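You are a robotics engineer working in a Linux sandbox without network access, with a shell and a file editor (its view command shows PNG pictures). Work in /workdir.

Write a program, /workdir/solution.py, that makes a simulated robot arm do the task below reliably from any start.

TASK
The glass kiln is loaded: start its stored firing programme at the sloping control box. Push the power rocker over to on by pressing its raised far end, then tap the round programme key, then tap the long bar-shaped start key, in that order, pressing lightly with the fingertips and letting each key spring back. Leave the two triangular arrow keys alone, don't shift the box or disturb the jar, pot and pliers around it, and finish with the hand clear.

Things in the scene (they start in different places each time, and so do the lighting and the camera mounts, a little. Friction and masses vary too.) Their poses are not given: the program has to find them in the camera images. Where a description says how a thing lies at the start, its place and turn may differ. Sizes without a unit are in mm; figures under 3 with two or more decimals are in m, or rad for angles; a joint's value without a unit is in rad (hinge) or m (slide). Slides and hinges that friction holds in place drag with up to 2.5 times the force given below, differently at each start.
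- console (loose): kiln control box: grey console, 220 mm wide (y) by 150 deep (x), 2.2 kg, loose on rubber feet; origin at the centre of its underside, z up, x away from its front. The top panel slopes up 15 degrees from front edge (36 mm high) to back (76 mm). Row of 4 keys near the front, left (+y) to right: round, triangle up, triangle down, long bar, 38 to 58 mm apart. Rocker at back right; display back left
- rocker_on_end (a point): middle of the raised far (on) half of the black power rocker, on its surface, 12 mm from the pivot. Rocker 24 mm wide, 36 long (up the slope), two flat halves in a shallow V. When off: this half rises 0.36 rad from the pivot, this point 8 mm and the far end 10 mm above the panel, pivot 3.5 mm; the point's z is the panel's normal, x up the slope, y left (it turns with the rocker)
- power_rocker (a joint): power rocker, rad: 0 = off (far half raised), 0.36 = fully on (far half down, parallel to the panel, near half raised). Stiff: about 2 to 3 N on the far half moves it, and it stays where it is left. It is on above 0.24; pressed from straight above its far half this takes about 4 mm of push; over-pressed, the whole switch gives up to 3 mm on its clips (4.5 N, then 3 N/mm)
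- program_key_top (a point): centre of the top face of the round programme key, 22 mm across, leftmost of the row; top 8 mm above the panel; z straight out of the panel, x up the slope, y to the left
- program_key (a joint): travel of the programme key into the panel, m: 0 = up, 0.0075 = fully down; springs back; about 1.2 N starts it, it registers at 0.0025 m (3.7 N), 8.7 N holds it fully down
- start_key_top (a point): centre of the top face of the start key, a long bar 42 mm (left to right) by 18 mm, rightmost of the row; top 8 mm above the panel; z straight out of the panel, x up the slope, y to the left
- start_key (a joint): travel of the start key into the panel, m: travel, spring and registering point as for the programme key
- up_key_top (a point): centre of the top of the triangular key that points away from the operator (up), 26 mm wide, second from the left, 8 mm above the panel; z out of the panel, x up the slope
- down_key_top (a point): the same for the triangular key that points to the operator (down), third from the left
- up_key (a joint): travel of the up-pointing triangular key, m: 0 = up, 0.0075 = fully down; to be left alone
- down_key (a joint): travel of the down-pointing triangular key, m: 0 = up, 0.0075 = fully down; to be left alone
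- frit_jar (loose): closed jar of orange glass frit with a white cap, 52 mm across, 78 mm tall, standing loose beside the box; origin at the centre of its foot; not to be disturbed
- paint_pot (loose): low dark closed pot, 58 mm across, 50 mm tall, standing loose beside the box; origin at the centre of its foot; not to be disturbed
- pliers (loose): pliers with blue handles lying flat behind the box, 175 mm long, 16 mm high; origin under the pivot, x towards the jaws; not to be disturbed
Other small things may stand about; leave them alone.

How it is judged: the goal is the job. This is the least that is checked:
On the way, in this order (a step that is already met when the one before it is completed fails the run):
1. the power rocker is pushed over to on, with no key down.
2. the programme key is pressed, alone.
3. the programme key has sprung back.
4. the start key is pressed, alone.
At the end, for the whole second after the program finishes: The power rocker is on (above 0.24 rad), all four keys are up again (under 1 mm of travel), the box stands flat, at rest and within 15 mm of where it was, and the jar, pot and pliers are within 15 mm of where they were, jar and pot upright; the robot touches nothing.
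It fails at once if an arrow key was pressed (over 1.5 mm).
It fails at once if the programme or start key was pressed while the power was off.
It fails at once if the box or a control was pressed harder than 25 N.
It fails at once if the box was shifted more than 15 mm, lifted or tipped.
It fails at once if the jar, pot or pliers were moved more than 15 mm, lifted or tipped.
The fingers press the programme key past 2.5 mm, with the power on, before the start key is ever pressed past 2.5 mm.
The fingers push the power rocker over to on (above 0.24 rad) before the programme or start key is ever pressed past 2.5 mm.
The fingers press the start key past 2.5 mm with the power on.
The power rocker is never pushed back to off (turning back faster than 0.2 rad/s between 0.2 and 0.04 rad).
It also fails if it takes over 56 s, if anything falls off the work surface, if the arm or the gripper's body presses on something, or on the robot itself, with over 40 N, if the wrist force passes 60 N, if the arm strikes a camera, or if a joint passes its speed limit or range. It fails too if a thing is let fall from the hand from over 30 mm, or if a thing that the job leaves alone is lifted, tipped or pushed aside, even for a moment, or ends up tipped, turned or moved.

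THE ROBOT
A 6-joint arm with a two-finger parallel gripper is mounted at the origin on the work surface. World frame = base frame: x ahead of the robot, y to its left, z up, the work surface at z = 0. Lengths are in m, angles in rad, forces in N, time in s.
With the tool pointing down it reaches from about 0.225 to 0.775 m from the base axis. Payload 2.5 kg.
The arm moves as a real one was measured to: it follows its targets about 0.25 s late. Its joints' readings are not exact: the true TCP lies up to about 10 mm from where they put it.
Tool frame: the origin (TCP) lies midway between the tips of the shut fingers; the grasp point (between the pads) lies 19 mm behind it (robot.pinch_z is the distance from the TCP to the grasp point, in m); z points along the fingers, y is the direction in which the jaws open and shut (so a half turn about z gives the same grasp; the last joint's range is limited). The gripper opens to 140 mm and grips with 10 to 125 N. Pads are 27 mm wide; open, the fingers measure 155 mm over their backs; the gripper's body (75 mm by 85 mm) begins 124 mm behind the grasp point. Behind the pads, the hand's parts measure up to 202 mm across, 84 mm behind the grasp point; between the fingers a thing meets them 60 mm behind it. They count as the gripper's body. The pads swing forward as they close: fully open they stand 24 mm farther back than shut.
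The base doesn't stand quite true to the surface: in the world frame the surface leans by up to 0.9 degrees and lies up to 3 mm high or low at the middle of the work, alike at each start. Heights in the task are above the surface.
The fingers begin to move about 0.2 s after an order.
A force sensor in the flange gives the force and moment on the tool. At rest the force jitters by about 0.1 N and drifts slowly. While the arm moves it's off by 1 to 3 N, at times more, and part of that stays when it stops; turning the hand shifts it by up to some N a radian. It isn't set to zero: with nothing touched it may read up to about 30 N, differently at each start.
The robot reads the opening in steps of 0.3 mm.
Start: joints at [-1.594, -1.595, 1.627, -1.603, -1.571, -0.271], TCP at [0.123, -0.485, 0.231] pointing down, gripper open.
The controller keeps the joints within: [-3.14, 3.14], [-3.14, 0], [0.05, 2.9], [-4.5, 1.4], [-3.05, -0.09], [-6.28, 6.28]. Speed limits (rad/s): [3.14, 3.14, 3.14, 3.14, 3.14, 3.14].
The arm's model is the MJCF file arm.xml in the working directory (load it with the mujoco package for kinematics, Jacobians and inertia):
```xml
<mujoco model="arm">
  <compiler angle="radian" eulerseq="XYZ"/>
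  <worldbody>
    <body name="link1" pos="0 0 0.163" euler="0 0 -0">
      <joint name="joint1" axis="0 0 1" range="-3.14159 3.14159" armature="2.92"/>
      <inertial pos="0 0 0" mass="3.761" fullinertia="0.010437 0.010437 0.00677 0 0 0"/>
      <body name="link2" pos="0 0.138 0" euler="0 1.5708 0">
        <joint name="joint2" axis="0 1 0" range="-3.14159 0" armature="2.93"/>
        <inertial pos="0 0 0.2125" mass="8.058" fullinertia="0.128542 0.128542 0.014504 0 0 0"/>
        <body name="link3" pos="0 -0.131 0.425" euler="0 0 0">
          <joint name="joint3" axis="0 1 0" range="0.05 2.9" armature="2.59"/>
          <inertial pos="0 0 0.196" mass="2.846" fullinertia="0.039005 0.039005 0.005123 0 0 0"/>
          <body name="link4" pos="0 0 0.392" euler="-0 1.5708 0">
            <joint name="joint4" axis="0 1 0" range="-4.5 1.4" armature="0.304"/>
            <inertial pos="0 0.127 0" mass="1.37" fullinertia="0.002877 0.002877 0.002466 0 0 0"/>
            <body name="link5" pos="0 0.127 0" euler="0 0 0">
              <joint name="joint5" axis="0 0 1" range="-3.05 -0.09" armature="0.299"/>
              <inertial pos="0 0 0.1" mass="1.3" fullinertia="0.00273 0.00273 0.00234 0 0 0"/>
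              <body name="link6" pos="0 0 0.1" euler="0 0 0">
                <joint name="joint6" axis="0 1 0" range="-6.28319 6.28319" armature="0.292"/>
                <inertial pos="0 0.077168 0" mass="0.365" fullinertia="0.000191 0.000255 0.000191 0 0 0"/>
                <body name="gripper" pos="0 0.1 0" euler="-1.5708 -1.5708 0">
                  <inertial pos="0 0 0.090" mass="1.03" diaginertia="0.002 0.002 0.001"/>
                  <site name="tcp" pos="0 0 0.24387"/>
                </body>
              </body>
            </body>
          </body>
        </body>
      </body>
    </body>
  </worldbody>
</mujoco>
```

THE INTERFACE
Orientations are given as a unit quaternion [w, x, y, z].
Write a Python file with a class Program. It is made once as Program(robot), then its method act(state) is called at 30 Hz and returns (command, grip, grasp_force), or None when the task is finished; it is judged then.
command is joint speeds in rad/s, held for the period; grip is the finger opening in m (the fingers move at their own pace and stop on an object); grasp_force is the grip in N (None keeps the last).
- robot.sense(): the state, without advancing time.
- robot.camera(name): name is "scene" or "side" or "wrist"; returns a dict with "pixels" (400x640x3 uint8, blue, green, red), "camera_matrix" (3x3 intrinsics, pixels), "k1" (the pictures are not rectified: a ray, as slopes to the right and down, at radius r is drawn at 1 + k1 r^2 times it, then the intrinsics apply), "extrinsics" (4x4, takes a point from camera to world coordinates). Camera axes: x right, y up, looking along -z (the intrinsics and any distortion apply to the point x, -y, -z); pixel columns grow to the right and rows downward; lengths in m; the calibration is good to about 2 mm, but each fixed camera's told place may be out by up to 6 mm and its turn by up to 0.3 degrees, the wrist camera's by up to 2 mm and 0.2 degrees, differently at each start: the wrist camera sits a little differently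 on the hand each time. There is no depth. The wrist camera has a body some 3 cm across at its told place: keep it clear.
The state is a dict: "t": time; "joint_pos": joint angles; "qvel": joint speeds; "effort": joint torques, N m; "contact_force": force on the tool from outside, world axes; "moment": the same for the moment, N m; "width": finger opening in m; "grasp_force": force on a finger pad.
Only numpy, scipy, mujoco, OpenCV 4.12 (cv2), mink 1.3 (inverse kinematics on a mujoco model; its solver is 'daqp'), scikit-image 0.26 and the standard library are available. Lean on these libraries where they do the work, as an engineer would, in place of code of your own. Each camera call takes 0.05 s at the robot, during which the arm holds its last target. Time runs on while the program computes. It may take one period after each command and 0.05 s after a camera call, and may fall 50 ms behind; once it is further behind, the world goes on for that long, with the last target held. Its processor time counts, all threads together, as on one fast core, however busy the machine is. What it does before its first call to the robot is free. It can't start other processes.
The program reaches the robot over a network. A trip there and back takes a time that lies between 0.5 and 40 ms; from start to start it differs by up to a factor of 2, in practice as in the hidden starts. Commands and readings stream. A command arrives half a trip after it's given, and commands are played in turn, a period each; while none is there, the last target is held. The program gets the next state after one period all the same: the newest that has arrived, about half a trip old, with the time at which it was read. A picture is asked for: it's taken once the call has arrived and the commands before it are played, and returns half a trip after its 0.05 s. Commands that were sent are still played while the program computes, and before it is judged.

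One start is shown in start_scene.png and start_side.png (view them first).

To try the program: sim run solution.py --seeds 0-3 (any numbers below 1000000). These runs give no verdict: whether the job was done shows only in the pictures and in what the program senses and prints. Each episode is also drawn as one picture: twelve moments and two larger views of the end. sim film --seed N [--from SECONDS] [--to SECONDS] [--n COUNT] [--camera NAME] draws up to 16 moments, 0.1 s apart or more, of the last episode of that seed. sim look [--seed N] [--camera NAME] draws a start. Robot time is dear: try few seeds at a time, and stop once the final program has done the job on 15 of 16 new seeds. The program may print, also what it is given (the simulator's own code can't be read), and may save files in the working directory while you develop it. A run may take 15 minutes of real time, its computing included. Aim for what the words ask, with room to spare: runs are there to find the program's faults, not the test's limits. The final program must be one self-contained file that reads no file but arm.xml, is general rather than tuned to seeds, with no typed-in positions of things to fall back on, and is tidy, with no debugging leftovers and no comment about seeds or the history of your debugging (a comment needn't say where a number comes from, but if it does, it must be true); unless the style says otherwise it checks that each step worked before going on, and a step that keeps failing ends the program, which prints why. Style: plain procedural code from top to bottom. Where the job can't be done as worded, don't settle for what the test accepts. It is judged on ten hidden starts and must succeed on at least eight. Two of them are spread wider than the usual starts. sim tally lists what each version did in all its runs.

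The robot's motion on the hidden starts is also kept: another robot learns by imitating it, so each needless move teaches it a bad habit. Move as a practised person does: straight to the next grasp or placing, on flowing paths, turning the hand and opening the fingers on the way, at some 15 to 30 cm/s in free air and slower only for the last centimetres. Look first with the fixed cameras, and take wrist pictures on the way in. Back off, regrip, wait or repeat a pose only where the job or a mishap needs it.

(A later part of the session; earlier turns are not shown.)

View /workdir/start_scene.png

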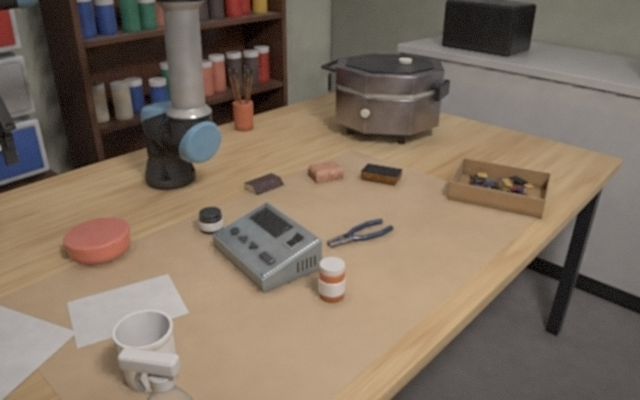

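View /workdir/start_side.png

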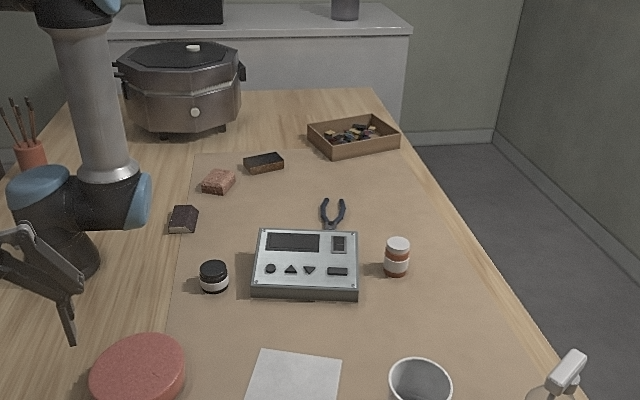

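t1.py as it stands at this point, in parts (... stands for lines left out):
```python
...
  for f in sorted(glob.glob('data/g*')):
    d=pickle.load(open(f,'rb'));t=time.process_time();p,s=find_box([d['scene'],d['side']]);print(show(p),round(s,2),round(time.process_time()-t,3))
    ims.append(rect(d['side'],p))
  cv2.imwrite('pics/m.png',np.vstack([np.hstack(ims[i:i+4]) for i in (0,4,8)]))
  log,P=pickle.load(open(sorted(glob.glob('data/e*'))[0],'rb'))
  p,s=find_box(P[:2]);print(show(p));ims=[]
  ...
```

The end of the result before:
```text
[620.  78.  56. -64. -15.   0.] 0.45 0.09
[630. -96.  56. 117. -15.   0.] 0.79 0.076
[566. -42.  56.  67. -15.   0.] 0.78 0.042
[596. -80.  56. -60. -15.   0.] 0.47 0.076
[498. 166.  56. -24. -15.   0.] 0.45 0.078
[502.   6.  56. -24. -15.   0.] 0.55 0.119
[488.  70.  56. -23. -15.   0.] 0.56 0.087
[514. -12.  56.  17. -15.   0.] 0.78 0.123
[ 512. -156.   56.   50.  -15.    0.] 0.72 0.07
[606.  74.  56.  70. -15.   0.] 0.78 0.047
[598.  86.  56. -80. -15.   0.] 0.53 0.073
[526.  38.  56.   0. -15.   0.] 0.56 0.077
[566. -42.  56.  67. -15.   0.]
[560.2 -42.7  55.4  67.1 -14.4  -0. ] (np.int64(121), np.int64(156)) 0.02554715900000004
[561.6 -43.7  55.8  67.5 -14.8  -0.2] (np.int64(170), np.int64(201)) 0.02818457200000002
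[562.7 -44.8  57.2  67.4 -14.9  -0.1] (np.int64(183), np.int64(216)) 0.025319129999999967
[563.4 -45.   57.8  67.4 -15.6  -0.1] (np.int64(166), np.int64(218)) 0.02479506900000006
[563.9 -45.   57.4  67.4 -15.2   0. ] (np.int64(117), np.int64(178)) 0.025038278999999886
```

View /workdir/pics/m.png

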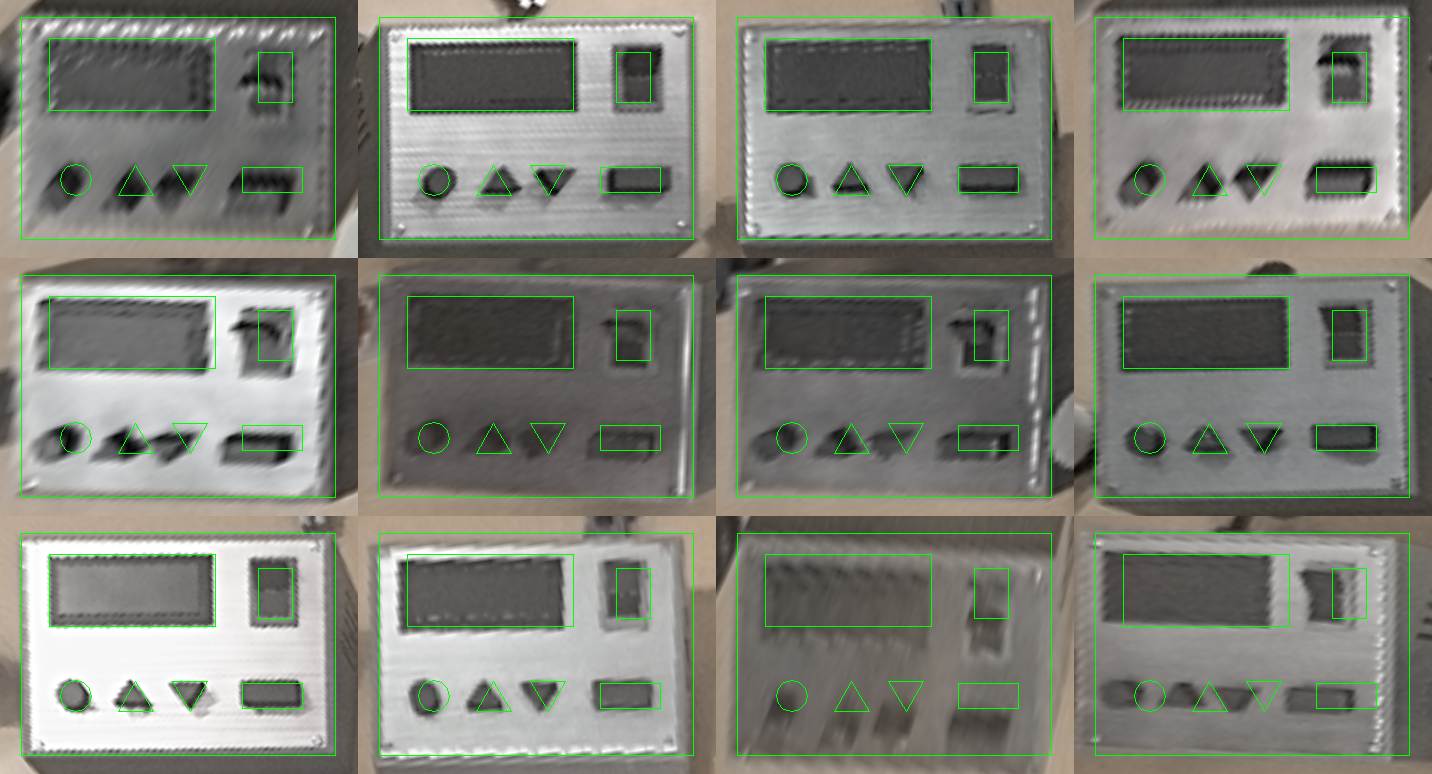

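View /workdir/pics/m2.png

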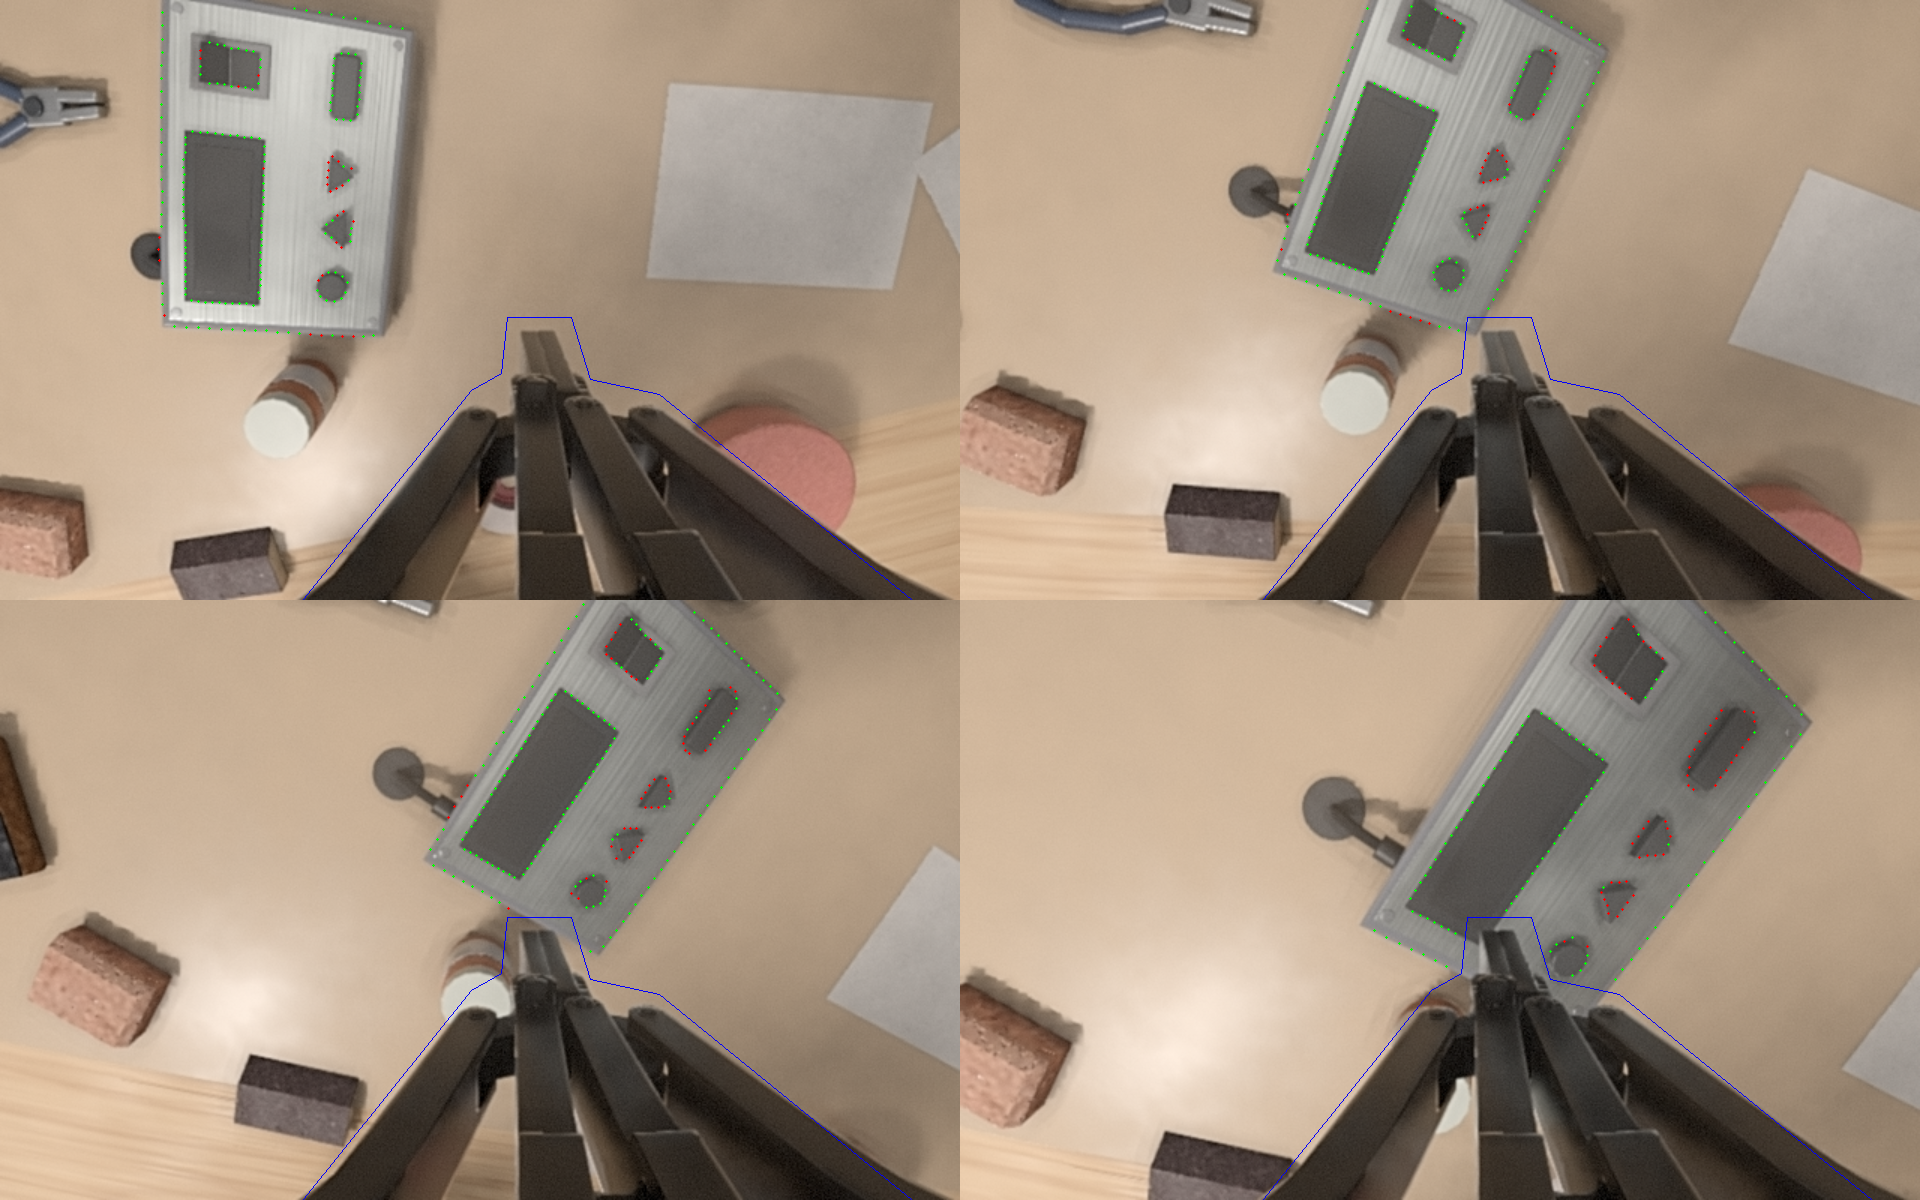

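```bash
cd /workdir; python - <<'E'
s=open('vis.py').read()
s=s.replace("    wall_normals = normals @ Rotation.from_euler(\"y\", -SLOPE).as_matrix() if False else normals.copy()\n","    wall_normals = normals.copy()\n")
s=s.replace("import map_coordinates, maximum_filter","import maximum_filter")
open('vis.py','w').write(s)
E
cat > mot.py <<'E'

from types import SimpleNamespace
from scipy.interpolate import BPoly
PERIOD = 1 / 30
SERVO_LAG = 0.11
PICTURE_PAUSE = 0.08
CRUISE, CREEP, ACCELERATION = 0.28, 0.012, 0.7
ROCKER_SPOT = np.array([ROCKER_PIVOT[0] + 13 * MM, ROCKER_PIVOT[1], ROCKER_END_HEIGHT])

def tcp(arm, joints):
    arm.probe.update(joints)
    pose = arm.probe.get_transform_frame_to_world("tcp", "site")
    return pose.translation(), Rotation.from_matrix(pose.rotation().as_matrix())

def step(arm, position, hand, elapsed=PERIOD, lead=SERVO_LAG):
    arm.task.set_target(mink.SE3.from_rotation_and_translation(mink.SO3.from_matrix(hand.as_matrix()), position))
    before = arm.plan.q
    for _ in range(2):
        arm.plan.integrate_inplace(mink.solve_ik(arm.plan, [arm.task], 1.0, "daqp", 1e-5), 1.0)
    target = arm.plan.q + lead * (arm.plan.q - before) / elapsed
    speeds = (target - arm.sent) / PERIOD
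    speeds /= max(1.0, np.abs(speeds).max() / 2.5)
    arm.sent = arm.sent + speeds * PERIOD
    arm.position, arm.hand = position, hand
    arm.state = yield speeds

def hand_over(box, side):
    x, y, z = panel_axes(box).T
    return Rotation.from_matrix(np.column_stack([side * y, side * x, -z]))

def glide(arm, box, spot, leave, arrive, pictures=()):
    normal = panel_axes(box)[:, 2]
    end = to_world(box, spot)
    curve = BPoly(np.array([arm.position, arm.position + leave, end + arrive * normal, end])[:, None], [0, 1])
    knots = np.linspace(0, 1, 200)
    run = np.r_[0, np.cumsum(np.linalg.norm(np.diff(curve(knots), axis=0), axis=1))]
    first, last = arm.hand, hand_over(box, arm.side)
    turn = (last * first.inv()).as_rotvec()
    pictures = list(pictures)
    done = speed = 0.0
    elapsed = PERIOD
    error, correction = np.zeros(6), np.zeros(6)
    while done < run[-1]:
        left = run[-1] - done
        speed = min(CRUISE, speed + ACCELERATION * elapsed, CREEP + 4 * left)
        done += min(left, speed * elapsed)
        correction += (error - correction) * min(1, 2 * speed * elapsed / left)
        share = min(1, done / (0.85 * run[-1]))
        hand = Rotation.from_rotvec(correction[3:]) * Rotation.from_rotvec(turn * share ** 2 * (3 - 2 * share)) * first
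        look = bool(pictures) and left < pictures[0]
        yield from step(arm, curve(np.interp(done, run, knots)) + correction[:3], hand, elapsed, SERVO_LAG + look * PICTURE_PAUSE / 2)
        elapsed = PERIOD + look * PICTURE_PAUSE
        if look:
            pictures.pop(0)
            v = arm.robot.camera("wrist")
            fit = refine_box(v, box, 0.024)
            PICS.append((v,box,fit)); print(arm.state['t'], fit if fit is None else np.r_[fit[:3]*1000,np.degrees(fit[3:])].round(1), DBG[2:4])
            if fit is not None:
                box = fit
                error = np.r_[to_world(box, spot) - end, (hand_over(box, arm.side) * last.inv()).as_rotvec()]
    return box

PICS=[]; LOG=[]
def press(arm, box, spot, limit):
    n = panel_axes(box)[:, 2]; F=[]
    for i in range(90):
        f = arm.state['contact_force'] @ n
        F.append(f); z=np.mean(F[:6])
        if f - z > limit: break
        yield from step(arm, arm.position - n*CREEP*PERIOD, arm.hand)
    for i in range(10): yield from step(arm, arm.position, arm.hand)

def job(arm):
    arm.sent = arm.state["joint_pos"].copy()
    arm.plan.update(arm.sent)
    arm.position, arm.hand = tcp(arm, arm.sent)
    views=[arm.robot.camera(n) for n in ("scene", "side")]
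    box, match = find_box(views); PICS.extend((v,box,None) for v in views)
    print(box, match)
    arm.side = 1 if box[3] < 0 else -1
    up = np.array([0, 0, 8 * MM])
    leave = (box[:3] - arm.position) * [0.5, 0.5, 0]
    box = yield from glide(arm, box, ROCKER_SPOT + up, leave, 0.17, (0.15, 0.05))
    arm.box=box
    n = panel_axes(box)[:, 2]
    yield from press(arm, box, ROCKER_SPOT, 7)
    yield from glide(arm, box, PROGRAMME_KEY + up, 0.05*n, 0.04, (0.16,0.03))
    yield from press(arm, box, PROGRAMME_KEY, 4.5)
    yield from glide(arm, box, START_KEY + up, 0.05*n, 0.04)
    yield from press(arm, box, START_KEY, 4.5)
    yield from glide(arm, box, START_KEY + 10*up, 0.02*n, -0.02,(.01,))
    import pickle,time
    pickle.dump((LOG,PICS,box),open('data/r%d.pkl'%time.time_ns(),'wb'))

class Program:
    def __init__(self, robot):
        model = mujoco.MjModel.from_xml_path("arm.xml")
        self.arm = SimpleNamespace(robot=robot, plan=mink.Configuration(model), probe=mink.Configuration(model), task=mink.FrameTask("tcp", "site", 1.0, 0.3))
        self.job = None
    def act(self, state):
        try:
            if self.job is None:
                self.arm.state = state
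                self.job = job(self.arm)
                speeds = next(self.job)
            else:
                speeds = self.job.send(state)
        except StopIteration:
            return None
        LOG.append((state,self.arm.position,tcp(self.arm,state['joint_pos'])[0]))
        return speeds, 0.0, 20.0
E
cat vis.py mot.py > probe.py; sim run probe.py --seeds 2-3
cat > tr.py <<'E'
import pickle,glob,sys,numpy as np,cv2
from vis import *
np.set_printoptions(precision=1,suppress=True,linewidth=160)
ims=[]
for f in sorted(glob.glob('data/r*'))[-int(sys.argv[1]):]:
    L,P,box=pickle.load(open(f,'rb'));R=panel_axes(box);print(f)
    for s,r,m in L:
        a=(m-box[:3])@R*1000
        if a[2]<19 and abs(a[0])<80 and abs(a[1])<120: print('%.2f %5.1f'%(s['t'],((r-box[:3])@R)[2]*1000),a,s['contact_force']@R)
    ims.append(np.hstack([p[0]['pixels'] for p in P[2:5]]));ims.append(np.hstack([p[0]['pixels'] for p in P[-3:]]))
cv2.imwrite('pics/m.png',np.vstack(ims))
E
python tr.py 2
```

View /workdir/pics/m.png

```text
seed 2: ran (13.08 s, 0.07 s of it while the program computed)
  peaks (forces smoothed over 0.04 s; joint_speed as a share of its limit): {'wrist_N': 13.2, 'joint_speed': 0.28}
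  printed:
    [ 0.63       -0.096       0.056       2.04203522 -0.26179939  0.        ] 0.79013443
    2.7 [ 6.245e+02 -1.132e+02  5.770e+01  1.174e+02 -1.470e+01 -2.000e-01] (np.int64(168), np.int64(197))
    3.0583 [ 6.251e+02 -1.139e+02  5.880e+01  1.174e+02 -1.490e+01 -2.000e-01] (np.int64(54), np.int64(87))
    5.75 None (np.int64(35), np.int64(51))
    6.275 [ 6.234e+02 -1.135e+02  5.750e+01  1.172e+02 -1.390e+01 -4.000e-01] (np.int64(172), np.int64(197))
    11.4417 [ 6.230e+02 -1.137e+02  5.700e+01  1.172e+02 -1.500e+01 -3.000e-01] (np.int64(75), np.int64(88))
seed 3: ran (12.52 s, 0.07 s of it while the program computed)
  peaks (forces smoothed over 0.04 s; joint_speed as a share of its limit): {'wrist_N': 13.13, 'joint_speed': 0.26}
  printed:
    [ 0.62        0.078       0.056      -1.11701072 -0.26179939  0.        ] 0.45262396
    2.6 [ 6.217e+02  7.650e+01  5.830e+01 -6.570e+01 -1.590e+01  1.000e-01] (np.int64(96), np.int64(129))
    2.9583 None (np.int64(13), np.int64(186))
    5.65 None (np.int64(8), np.int64(173))
    6.175 [ 6.201e+02  7.160e+01  5.660e+01 -6.590e+01 -1.590e+01  1.000e-01] (np.int64(46), np.int64(73))
    10.875 None (np.int64(70), np.int64(169))
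seed 2 drawn, picture: /workdir/pics/film_15_2.png
seed 3 drawn, picture: /workdir/pics/film_15_3.png
2 run
data/r1799217844940242341.pkl
3.68  16.4 [ 48.9 -68.   18.9] [ 3.1  5.5 -0.9]
3.72  16.0 [ 48.9 -68.   18.5] [ 2.9  5.3 -0.7]
3.75  15.6 [ 49. -68.  18.] [ 2.5  5.5 -0.7]
3.78  15.2 [ 49.  -68.   17.6] [ 3.   5.4 -0.5]
3.82  14.8 [ 49.  -68.   17.2] [ 3.   5.8 -0.5]
3.85  14.4 [ 49.  -68.   16.8] [ 2.9  5.2 -0.7]
3.88  14.0 [ 49.  -68.   16.4] [ 2.7  5.5 -0.7]
3.92  13.6 [ 49. -68.  16.] [ 2.7  5.7 -0.6]
3.95  13.2 [ 49.  -68.   15.6] [ 2.9  5.7 -0.7]
3.98  12.8 [ 49.  -68.   15.2] [ 2.9  5.4 -0.7]
4.02  12.4 [ 49.  -68.   14.8] [ 3.   5.8 -0.8]
4.05  12.0 [ 49.  -68.   14.4] [ 2.9  5.3 -0.5]
4.08  11.6 [ 49. -68.  14.] [ 2.7  5.3 -0.5]
4.12  11.2 [ 49.  -68.   13.6] [ 3.   5.4 -0.5]
4.15  10.8 [ 49.  -68.   13.2] [ 3.1  5.6 -0.8]
4.18  10.4 [ 49.  -68.   12.8] [ 2.7  5.7 -0.9]
4.22  10.0 [ 49.  -68.   12.4] [ 3.   5.8 -0.6]
4.25   9.6 [ 49. -68.  12.] [ 2.8  5.5 -0.6]
4.28   9.2 [ 49.  -68.   11.6] [ 2.8  5.5 -0.5]
4.32   8.8 [ 49.  -68.   11.2] [3.  5.4 0.7]
4.35   8.4 [ 49.1 -67.9  10.9] [2.8 4.2 2.7]
4.38   8.0 [ 49.1 -67.9  10.6] [3.3 4.1 2.9]
4.42   7.6 [ 49.2 -67.9  10.3] [3.5 4.2 3.1]
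4.45   7.2 [ 49.3 -67.9   9.9] [4.  4.  3.3]
4.48   6.8 [ 49.3 -67.9   9.5] [4.2 4.2 3.4]
4.52   6.4 [ 49.4 -67.9   9.2] [4.3 4.  3.1]
4.55   6.0 [ 49.4 -67.9   8.8] [4.8 4.2 3.3]
4.58   5.6 [ 49.5 -67.9   8.4] [5.2 4.  3.4]
4.62   5.2 [ 49.5 -67.9   8. ] [5.4 4.1 3.1]
4.65   4.8 [ 49.6 -67.9   7.6] [5.4 4.2 3.3]
4.68   4.4 [ 49.6 -67.9   7.2] [5.7 4.3 3.1]
4.72   4.0 [ 49.7 -67.9   6.8] [5.7 4.1 3.1]
4.75   3.6 [ 49.7 -67.9   6.4] [6.2 4.3 3. ]
4.78   3.2 [ 49.7 -67.9   6. ] [6.5 4.1 2.9]
4.82   2.8 [ 49.7 -67.9   5.6] [5.6 4.4 3.1]
4.85   2.4 [ 49.7 -67.9   5.2] [4.9 4.7 3. ]
4.88   2.0 [ 49.6 -67.8   4.9] [5.1 4.2 4.2]
4.92   1.6 [ 49.6 -67.8   4.5] [5.  3.8 4.9]
4.95   1.2 [ 49.7 -67.8   4.1] [4.8 3.1 6.1]
4.98   1.2 [ 49.7 -67.8   3.8] [4.6 2.9 6.7]
5.02   1.2 [ 49.7 -67.8   3.4] [4.7 2.7 7.7]
5.05   1.2 [ 49.7 -67.8   3.1] [4.6 2.5 8.6]
5.08   1.2 [ 49.7 -67.8   2.7] [4.8 2.1 9.7]
5.12   1.2 [ 49.7 -67.8   2.4] [ 4.6  2.1 10.4]
5.15   1.2 [ 49.7 -67.8   2.3] [ 4.2  1.8 10.8]
5.18   1.2 [ 49.7 -67.8   2.2] [ 4.   1.6 11.1]
5.22   1.2 [ 49.7 -67.7   2.1] [ 3.9  1.3 11.3]
5.25   1.2 [ 49.7 -67.7   2.1] [ 3.9  1.3 11.4]
5.28   1.2 [ 49.7 -67.7   2.1] [ 4.   1.5 11.2]
5.32   2.0 [ 49.7 -67.7   2.1] [ 4.1  1.1 11.7]
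5.35   3.5 [ 49.7 -67.7   2.1] [ 3.9  1.6 11.4]
5.38   5.8 [ 49.7 -67.7   2.1] [ 4.   1.3 11.4]
5.42   8.8 [ 49.7 -67.7   2.1] [ 4.   1.3 11.4]
5.45  12.3 [ 49.6 -67.8   2.2] [ 4.2  1.9 11. ]
5.48  16.2 [ 49.6 -67.8   2.6] [4.6 2.1 9.4]
5.52  20.1 [ 49.5 -67.8   3.6] [5.  2.4 6.5]
5.55  24.0 [ 49.4 -67.7   5.1] [6.3 3.4 1.8]
5.58  27.6 [ 48.7 -67.2   7. ] [ 3.2  5.2 -2.1]
5.62  31.0 [ 47.9 -66.2   9.6] [ 3.4  4.9 -2.1]
5.65  39.5 [ 46.9 -64.6  12.7] [ 3.7  4.9 -1. ]
6.64  13.3 [-33.1  68.9  18.3] [ 2.6  5.7 -0.6]
6.67  13.3 [-33.   69.   17.2] [ 2.8  5.6 -0.7]
6.71  12.9 [-33.   69.   16.3] [ 2.7  5.5 -0.9]
6.74  12.5 [-32.9  69.   15.5] [ 2.9  5.6 -0.7]
6.78  12.1 [-32.9  68.9  14.8] [ 2.8  5.7 -0.6]
6.81  11.7 [-32.8  68.9  14.2] [ 2.8  5.5 -0.8]
6.84  11.3 [-32.8  68.9  13.8] [ 2.8  5.3 -1. ]
6.88  10.9 [-32.7  68.9  13.4] [ 2.8  5.2 -0.8]
6.91  10.5 [-32.7  68.8  13. ] [ 3.   5.4 -0.7]
6.94  10.1 [-32.7  68.8  12.6] [ 2.7  5.2 -0.8]
6.97   9.7 [-32.6  68.8  12.2] [ 2.7  5.4 -0.8]
7.01   9.3 [-32.6  68.8  11.8] [2.8 5.2 0.4]
7.04   8.9 [-32.6  68.8  11.4] [2.9 4.7 0.8]
7.08   8.5 [-32.6  68.8  11. ] [2.8 4.7 1.3]
7.11   8.1 [-32.6  68.8  10.7] [2.6 4.8 1.6]
7.14   7.7 [-32.6  68.8  10.3] [2.3 4.6 1.7]
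7.17   7.3 [-32.6  68.8  10. ] [2.4 4.2 2.2]
7.21   6.9 [-32.6  68.8   9.6] [2.2 4.6 2.8]
7.24   6.5 [-32.6  68.8   9.2] [2.4 4.6 2.9]
7.28   6.1 [-32.6  68.8   8.8] [2.  4.  3.3]
7.31   5.7 [-32.6  68.8   8.5] [2.2 3.7 3.4]
7.34   5.7 [-32.6  68.8   8.1] [2.2 3.7 4.3]
7.38   5.7 [-32.6  68.9   7.7] [2.  3.3 4.7]
7.41   5.7 [-32.6  68.9   7.3] [1.7 3.5 4.6]
7.44   5.7 [-32.6  68.9   7. ] [1.7 3.2 5.1]
7.47   5.7 [-32.6  68.9   6.7] [1.8 3.5 5.2]
7.51   5.7 [-32.6  68.9   6.5] [1.8 3.2 5.2]
7.54   5.7 [-32.6  68.9   6.4] [1.8 3.2 5.7]
7.58   5.7 [-32.6  68.9   6.3] [1.7 3.  5.7]
7.61   5.7 [-32.6  68.9   6.3] [1.8 3.  5.8]
7.64   5.7 [-32.6  68.9   6.3] [1.8 2.8 5.7]
7.67   6.5 [-32.6  68.9   6.2] [1.8 3.  5.9]
7.71   8.0 [-32.6  68.9   6.2] [1.8 2.8 6. ]
7.74  10.3 [-32.6  68.9   6.2] [1.9 2.9 5.7]
7.78  13.3 [-32.6  68.9   6.2] [2.  2.9 5.6]
7.81  17.0 [-32.7  68.8   6.3] [2.1 3.1 5.4]
7.84  21.0 [-32.7  68.8   6.8] [2.  3.9 4.6]
7.88  25.1 [-32.7  68.8   7.8] [2.3 5.6 3.8]
7.91  29.2 [-32.7  68.6   9.4] [2.1 8.3 1.9]
7.94  32.9 [-32.7  68.1  11.6] [2.8 7.5 0.3]
7.97  36.3 [-32.7  66.8  14.3] [ 2.5  6.2 -2. ]
8.01  39.2 [-32.8  64.9  17.3] [ 3.2  6.5 -1.7]
8.97  15.2 [-36.  -65.7  18.6] [ 3.3  5.9 -0.9]
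9.01  14.8 [-36.  -65.8  17.9] [ 3.1  5.7 -1.2]
9.04  14.4 [-36.  -65.9  17.2] [ 2.7  5.7 -0.8]
9.07  14.0 [-36.  -66.   16.7] [ 2.7  5.8 -0.9]
9.11  13.6 [-36.  -66.   16.2] [ 2.7  5.7 -0.9]
9.14  13.2 [-36.  -66.   15.7] [ 3.1  5.5 -0.9]
9.18  12.8 [-36.  -66.   15.3] [ 3.   5.5 -0.6]
9.21  12.4 [-36.  -66.   14.9] [ 3.   5.3 -0.5]
9.24  12.0 [-36.  -66.   14.5] [ 2.9  5.2 -0.7]
9.28  11.6 [-36.  -66.   14.1] [ 3.   5.1 -0.9]
9.31  11.2 [-36.  -66.   13.6] [ 3.   5.1 -0.6]
9.34  10.8 [-36.  -66.   13.2] [ 2.8  5.1 -0.8]
9.38  10.4 [-36.  -66.   12.8] [ 2.7  5.2 -0.8]
9.41  10.0 [-36.  -66.   12.4] [ 2.8  5.4 -0.8]
9.44   9.6 [-36. -66.  12.] [ 2.9  5.3 -0.8]
9.47   9.2 [-36.  -66.   11.6] [ 3.1  5.2 -0.7]
9.51   8.8 [-36.  -66.   11.2] [ 3.1  5.6 -0.6]
9.54   8.4 [-36.  -66.   10.8] [ 3.   5.4 -0.7]
9.57   8.0 [-36.  -66.   10.4] [3.1 5.4 0.1]
9.61   7.6 [-36.  -66.   10.1] [2.8 4.7 0.9]
9.64   7.2 [-36.  -66.    9.7] [2.4 4.7 1.2]
9.68   6.8 [-36.  -66.    9.3] [2.9 4.5 1.4]
9.71   6.4 [-36.  -66.    8.9] [2.7 4.3 2. ]
9.74   6.0 [-36.  -66.    8.6] [2.8 4.3 2.3]
9.78   5.6 [-36.  -66.    8.2] [2.5 4.1 2.8]
9.81   5.2 [-36.  -65.9   7.8] [2.4 4.  2.9]
9.84   4.8 [-36.  -65.9   7.4] [2.4 3.9 3.3]
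9.88   4.8 [-36.  -65.9   7. ] [2.3 3.5 3.7]
9.91   4.8 [-36.  -65.9   6.7] [2.4 3.6 4.4]
9.94   4.8 [-36.  -65.9   6.3] [2.4 3.4 4.8]
9.97   4.8 [-36.  -65.9   5.9] [2.  3.2 4.7]
10.01   4.8 [-36.  -65.9   5.6] [2.2 3.3 5. ]
10.04   4.8 [-36.  -65.9   5.4] [1.8 3.4 5.3]
10.07   4.8 [-36.  -65.9   5.3] [1.8 3.4 5.5]
10.11   4.8 [-36.  -65.9   5.2] [1.8 3.2 5.4]
10.14   4.8 [-36.  -65.9   5.2] [1.9 2.9 5.8]
10.18   4.8 [-36.  -65.9   5.1] [1.9 3.  5.7]
10.21   5.6 [-36.  -65.9   5.1] [1.9 3.  5.7]
10.24   7.1 [-36.  -65.9   5.1] [2.1 3.1 5.6]
10.28   9.5 [-36.  -65.9   5.1] [2.  3.  5.5]
10.31  12.6 [-36.  -65.9   5.1] [2.1 2.9 5.5]
10.34  16.5 [-36.1 -65.9   5.2] [2.  3.2 5. ]
10.38  21.1 [-36.1 -66.    5.7] [1.9 3.9 4.3]
10.41  26.6 [-36.1 -66.    6.7] [2.  4.4 2.7]
10.44  32.8 [-36.1 -66.    8.3] [2.3 4.3 0.9]
10.47  39.8 [-36.1 -66.   10.6] [ 2.8  5.5 -1.5]
10.51  46.6 [-36.1 -66.1  13.5] [ 2.6  5.1 -1.7]
10.54  52.5 [-36.1 -66.2  17.3] [ 3.   5.6 -1.5]
data/r1799217846982604882.pkl
3.78  16.4 [ 49.1 -68.   19. ] [ -9.3   3.9 -24.2]
3.82  16.0 [ 49.  -68.   18.5] [ -9.5   3.9 -23.9]
3.85  15.6 [ 49.  -68.   18.1] [ -9.4   3.8 -23.7]
3.88  15.2 [ 49.  -68.   17.6] [ -9.4   3.8 -23.8]
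3.92  14.8 [ 49.  -68.   17.2] [ -9.5   3.8 -24. ]
3.95  14.4 [ 49.  -68.   16.8] [ -9.6   3.6 -23.8]
3.98  14.0 [ 49.  -68.   16.4] [ -9.6   3.5 -24. ]
4.02  13.6 [ 49. -68.  16.] [ -9.8   3.8 -24.5]
4.05  13.2 [ 49.  -68.   15.6] [-10.3   3.5 -24. ]
4.08  12.8 [ 49.  -68.   15.2] [-10.2   3.6 -23.9]
4.12  12.4 [ 49.  -68.   14.8] [ -9.9   3.8 -23.8]
4.15  12.0 [ 49.  -68.   14.4] [ -9.7   3.9 -24. ]
4.18  11.6 [ 49. -68.  14.] [ -9.6   4.  -23.8]
4.22  11.2 [ 49.  -68.   13.6] [ -9.7   3.5 -24.1]
4.25  10.8 [ 49.  -68.   13.2] [ -9.7   3.7 -24.1]
4.28  10.4 [ 49.  -68.   12.8] [ -9.8   3.3 -23.8]
4.32  10.0 [ 49.  -68.   12.4] [ -9.6   3.6 -23.9]
4.35   9.6 [ 49.  -68.   12.1] [ -9.8   3.6 -24.1]
4.38   9.2 [ 49.  -68.   11.6] [ -9.9   3.5 -23.8]
4.42   8.8 [ 49.  -68.   11.3] [ -9.7   3.6 -21.4]
4.45   8.4 [ 49.  -68.1  11. ] [ -8.7   3.9 -20.2]
4.48   8.0 [ 49.  -68.1  10.7] [ -8.1   4.3 -20. ]
4.52   7.6 [ 49.1 -68.1  10.3] [ -7.6   4.5 -19.9]
4.55   7.2 [ 49.1 -68.1  10. ] [ -7.3   4.3 -20. ]
4.58   6.8 [ 49.2 -68.1   9.6] [ -6.7   4.4 -19.8]
4.62   6.4 [ 49.2 -68.1   9.1] [ -6.6   4.4 -19.7]
4.65   6.0 [ 49.3 -68.1   8.7] [ -6.4   4.5 -19.9]
4.68   5.6 [ 49.4 -68.1   8.3] [ -5.9   4.8 -19.9]
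4.72   5.2 [ 49.4 -68.1   7.9] [ -5.8   4.5 -19.8]
4.75   4.8 [ 49.4 -68.1   7.5] [ -5.9   4.4 -20.4]
4.78   4.4 [ 49.4 -68.1   7.1] [ -6.5   3.9 -20.5]
4.82   4.0 [ 49.4 -68.1   6.7] [ -5.7   3.9 -20.9]
4.85   3.6 [ 49.4 -68.2   6.3] [ -5.9   3.9 -20.9]
4.88   3.2 [ 49.4 -68.2   5.9] [ -6.8   3.9 -20.5]
4.92   2.8 [ 49.4 -68.2   5.5] [ -7.3   4.1 -20.6]
4.95   2.4 [ 49.3 -68.2   5.1] [ -6.7   4.3 -19.6]
4.98   2.0 [ 49.3 -68.2   4.8] [ -6.9   4.5 -19.2]
5.02   1.6 [ 49.2 -68.2   4.5] [ -6.3   4.5 -18.3]
5.05   1.2 [ 49.2 -68.2   4.1] [ -6.1   5.  -17.1]
5.08   1.2 [ 49.2 -68.2   3.8] [ -6.3   5.  -16.5]
5.12   1.2 [ 49.2 -68.2   3.5] [ -6.2   5.5 -15.4]
5.15   1.2 [ 49.2 -68.2   3.2] [ -5.8   5.8 -14.5]
5.18   1.2 [ 49.2 -68.2   2.9] [ -5.7   5.8 -13.8]
5.22   1.2 [ 49.2 -68.3   2.6] [ -5.4   6.2 -13.2]
5.25   1.2 [ 49.2 -68.3   2.5] [ -5.2   6.1 -12.4]
5.28   1.2 [ 49.2 -68.3   2.4] [ -5.1   6.4 -11.9]
5.32   1.2 [ 49.2 -68.3   2.4] [ -5.1   6.1 -12.3]
5.35   1.2 [ 49.2 -68.3   2.3] [ -4.9   6.4 -12. ]
5.38   1.2 [ 49.2 -68.3   2.3] [ -5.1   6.4 -12.1]
5.42   2.0 [ 49.2 -68.3   2.3] [ -4.9   6.5 -12. ]
5.45   3.5 [ 49.2 -68.3   2.3] [ -5.2   6.3 -11.9]
5.48   5.8 [ 49.2 -68.3   2.3] [ -4.7   6.3 -12.1]
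5.52   8.8 [ 49.2 -68.3   2.3] [ -4.9   6.4 -11.8]
5.55  12.3 [ 49.2 -68.2   2.4] [ -5.3   6.3 -12.6]
5.58  16.2 [ 49.2 -68.2   2.9] [ -5.    5.9 -13.9]
5.62  20.1 [ 49.1 -68.1   3.8] [ -6.    4.4 -16.5]
5.65  24.0 [ 49.1 -67.9   5.2] [ -6.1   1.7 -21.2]
5.68  27.6 [ 48.7 -67.2   7.1] [-10.    3.  -25.5]
5.72  31.0 [ 48.1 -66.1   9.6] [ -9.8   2.7 -24.8]
5.75  39.5 [ 47.  -64.4  12.7] [ -9.6   2.7 -24.9]
6.78  14.7 [-34.7  73.3  18.6] [ -9.7   3.4 -24.5]
6.81  14.3 [-34.8  73.4  17.7] [-10.1   3.1 -23.8]
6.84  13.9 [-34.8  73.5  16.8] [ -9.8   3.4 -24. ]
6.88  13.5 [-34.8  73.5  16.2] [ -9.8   3.6 -23.6]
6.91  13.1 [-34.7  73.6  15.6] [ -9.5   3.8 -24.2]
6.94  12.7 [-34.7  73.6  15.2] [ -9.6   3.5 -24.1]
6.97  12.3 [-34.7  73.6  14.8] [ -9.8   3.9 -24.1]
7.01  11.9 [-34.7  73.6  14.4] [ -9.8   3.5 -23.9]
7.04  11.5 [-34.7  73.6  14. ] [ -9.8   3.8 -24.1]
7.08  11.1 [-34.7  73.6  13.6] [ -9.8   3.6 -24.2]
7.11  10.7 [-34.7  73.6  13.2] [ -9.7   3.7 -23.9]
7.14  10.3 [-34.7  73.6  12.8] [ -9.8   3.3 -23.8]
7.17   9.9 [-34.7  73.6  12.4] [ -9.6   3.5 -24.1]
7.21   9.5 [-34.7  73.6  12. ] [ -9.6   3.8 -23.9]
7.24   9.1 [-34.7  73.6  11.6] [ -9.8   3.9 -23.9]
7.28   8.7 [-34.7  73.6  11.2] [ -9.8   4.  -23.5]
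7.31   8.3 [-34.7  73.6  10.7] [ -9.6   3.8 -23.9]
7.34   7.9 [-34.7  73.6  10.3] [ -9.4   4.2 -24.4]
7.38   7.5 [-34.7  73.6  10. ] [ -9.4   3.8 -24.2]
7.41   7.1 [-34.7  73.6   9.5] [ -9.5   3.8 -24. ]
7.44   6.7 [-34.7  73.6   9.2] [ -9.8   3.8 -24. ]
7.47   6.3 [-34.7  73.6   8.8] [ -9.6   4.  -23.1]
7.51   5.9 [-34.7  73.6   8.4] [ -9.4   3.9 -22.9]
7.54   5.5 [-34.7  73.6   8. ] [ -9.2   4.2 -22.4]
7.58   5.1 [-34.7  73.6   7.7] [ -9.2   4.1 -21.8]
7.61   4.7 [-34.7  73.6   7.3] [ -9.    4.  -21.1]
7.64   4.3 [-34.7  73.6   6.9] [ -9.    4.2 -21.2]
7.67   3.9 [-34.7  73.6   6.6] [ -9.1   4.4 -20.8]
7.71   3.5 [-34.7  73.6   6.2] [ -8.8   4.6 -20.8]
7.74   3.1 [-34.7  73.6   5.8] [ -8.7   4.6 -20.4]
7.78   2.7 [-34.7  73.6   5.5] [ -8.4   4.4 -20.1]
7.81   2.3 [-34.7  73.5   5.1] [ -8.4   4.8 -19.6]
7.84   2.3 [-34.8  73.5   4.7] [ -8.5   5.2 -19.4]
7.88   2.3 [-34.8  73.5   4.4] [ -8.4   5.  -18.7]
7.91   2.3 [-34.8  73.5   4. ] [ -8.2   5.  -18.4]
7.94   2.3 [-34.8  73.5   3.6] [ -8.3   4.9 -18.1]
7.97   2.3 [-34.8  73.5   3.3] [ -8.2   4.9 -17.6]
8.01   2.3 [-34.8  73.5   3.1] [ -8.1   4.8 -17.4]
8.04   2.3 [-34.8  73.5   3. ] [ -7.9   4.7 -17.3]
8.07   2.3 [-34.8  73.5   3. ] [ -7.8   5.  -17. ]
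8.11   2.3 [-34.8  73.5   2.9] [ -7.9   4.8 -17.2]
8.14   2.3 [-34.8  73.5   2.9] [ -7.7   4.9 -17.1]
8.18   3.1 [-34.8  73.5   2.9] [ -8.    5.  -17.2]
8.21   4.6 [-34.8  73.5   2.9] [ -7.9   5.  -17.3]
8.24   6.9 [-34.8  73.5   2.9] [ -7.8   5.  -17.2]
8.28  10.0 [-34.8  73.5   2.9] [ -8.1   5.  -17.2]
8.31  13.6 [-34.7  73.6   3. ] [ -8.    4.7 -18. ]
8.34  17.6 [-34.8  73.6   3.4] [ -8.3   5.  -18.4]
8.38  21.7 [-34.8  73.6   4.4] [ -8.7   5.9 -19.8]
8.41  25.8 [-34.7  73.4   5.9] [ -9.4   7.1 -21. ]
8.44  29.7 [-34.7  73.    8.1] [-10.7   6.2 -23.5]
8.47  33.2 [-34.6  71.8  10.8] [-10.4   4.1 -24.6]
8.51  36.2 [-34.7  70.   14.1] [-10.    5.  -25.3]
8.54  38.9 [-34.8  67.3  17.8] [ -9.9   4.3 -24.9]
9.47  15.6 [-36.  -65.6  18.9] [ -9.9   3.5 -24.2]
9.51  15.2 [-36.  -65.7  18.2] [-10.1   4.  -24.2]
9.54  14.8 [-36.  -65.8  17.5] [-10.2   4.  -24.5]
9.57  14.4 [-36.  -65.9  16.9] [-10.1   4.  -24.3]
9.61  14.0 [-36.  -66.   16.5] [ -9.8   3.8 -24. ]
9.64  13.6 [-36. -66.  16.] [-10.    3.6 -23.7]
9.68  13.2 [-36.  -66.   15.6] [ -9.5   3.7 -23.9]
9.71  12.8 [-36.  -66.   15.2] [-10.1   3.6 -23.9]
9.74  12.4 [-36.  -66.   14.8] [-10.    3.5 -24.1]
9.78  12.0 [-36.  -66.   14.4] [ -9.9   3.8 -24.1]
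9.81  11.6 [-36. -66.  14.] [ -9.8   3.8 -24.4]
9.84  11.2 [-36.  -66.   13.6] [ -9.8   3.9 -24. ]
9.88  10.8 [-36.  -66.   13.2] [ -9.8   3.9 -24.4]
9.91  10.4 [-36.  -66.   12.8] [-10.1   3.9 -24.2]
9.94  10.0 [-36.  -66.   12.5] [-10.1   4.  -24.2]
9.97   9.6 [-36. -66.  12.] [-10.3   3.7 -24. ]
10.01   9.2 [-36.  -66.   11.7] [ -9.6   3.8 -24. ]
10.04   8.8 [-36.  -66.   11.2] [ -9.4   3.8 -24. ]
10.07   8.4 [-36.  -66.   10.8] [-10.    3.8 -24.3]
10.11   8.0 [-36.  -66.   10.4] [-10.1   3.7 -23.3]
10.14   7.6 [-36.  -66.   10.1] [ -9.6   3.9 -22.9]
10.18   7.2 [-36.  -66.    9.8] [ -9.4   4.  -22.4]
10.21   6.8 [-36.  -66.    9.4] [ -9.5   4.3 -22.1]
10.24   6.4 [-36.1 -66.    9.1] [ -9.6   4.4 -21.5]
10.28   6.0 [-36.1 -66.    8.7] [ -9.5   4.2 -21.6]
10.31   5.6 [-36.1 -66.    8.4] [ -9.5   4.2 -21.1]
10.34   5.2 [-36.1 -66.    8. ] [ -9.2   4.5 -20.5]
10.38   4.8 [-36.1 -66.1   7.6] [ -9.    4.7 -20.3]
10.41   4.4 [-36.1 -66.1   7.3] [ -9.    4.6 -19.8]
10.44   4.4 [-36.1 -66.1   6.9] [ -9.1   4.5 -19.5]
10.47   4.4 [-36.1 -66.1   6.5] [ -9.1   4.9 -19.6]
10.51   4.4 [-36.1 -66.1   6.2] [ -8.8   4.8 -18.8]
10.54   4.4 [-36.1 -66.1   5.8] [ -8.8   5.  -18.7]
10.57   4.4 [-36.1 -66.1   5.5] [ -8.9   4.7 -18.5]
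10.61   4.4 [-36.1 -66.1   5.3] [ -9.    4.9 -18.2]
10.64   4.4 [-36.1 -66.1   5.2] [ -8.7   4.9 -18. ]
10.68   4.4 [-36.1 -66.1   5.2] [ -8.7   4.7 -17.9]
10.71   4.4 [-36.1 -66.1   5.2] [ -8.7   4.8 -18. ]
10.74   4.4 [-36.1 -66.1   5.1] [ -8.4   5.  -18. ]
10.78   5.2 [-36.1 -66.1   5.1] [ -8.5   4.9 -17.8]
10.81   6.7 [-36.1 -66.1   5.1] [ -8.4   4.9 -17.9]
10.84   9.1 [-36.1 -66.1   5.1] [ -8.7   5.1 -17.8]
10.88  12.2 [-36.1 -66.1   5.1] [ -8.7   5.2 -17.9]
10.91  16.1 [-36.1 -66.    5.2] [ -9.1   4.9 -18.3]
10.94  20.7 [-36.1 -66.    5.7] [ -9.3   4.8 -19. ]
10.97  26.2 [-36.1 -66.    6.6] [ -9.5   4.3 -19.8]
11.01  32.4 [-36.1 -65.9   8.2] [-10.1   4.4 -21.4]
11.04  39.4 [-36.  -65.9  10.4] [-10.    4.  -23.9]
11.07  46.3 [-35.9 -65.9  13.2] [ -9.6   3.5 -24.9]
11.11  52.2 [-35.9 -65.9  16.9] [ -8.9   4.5 -25.3]
```

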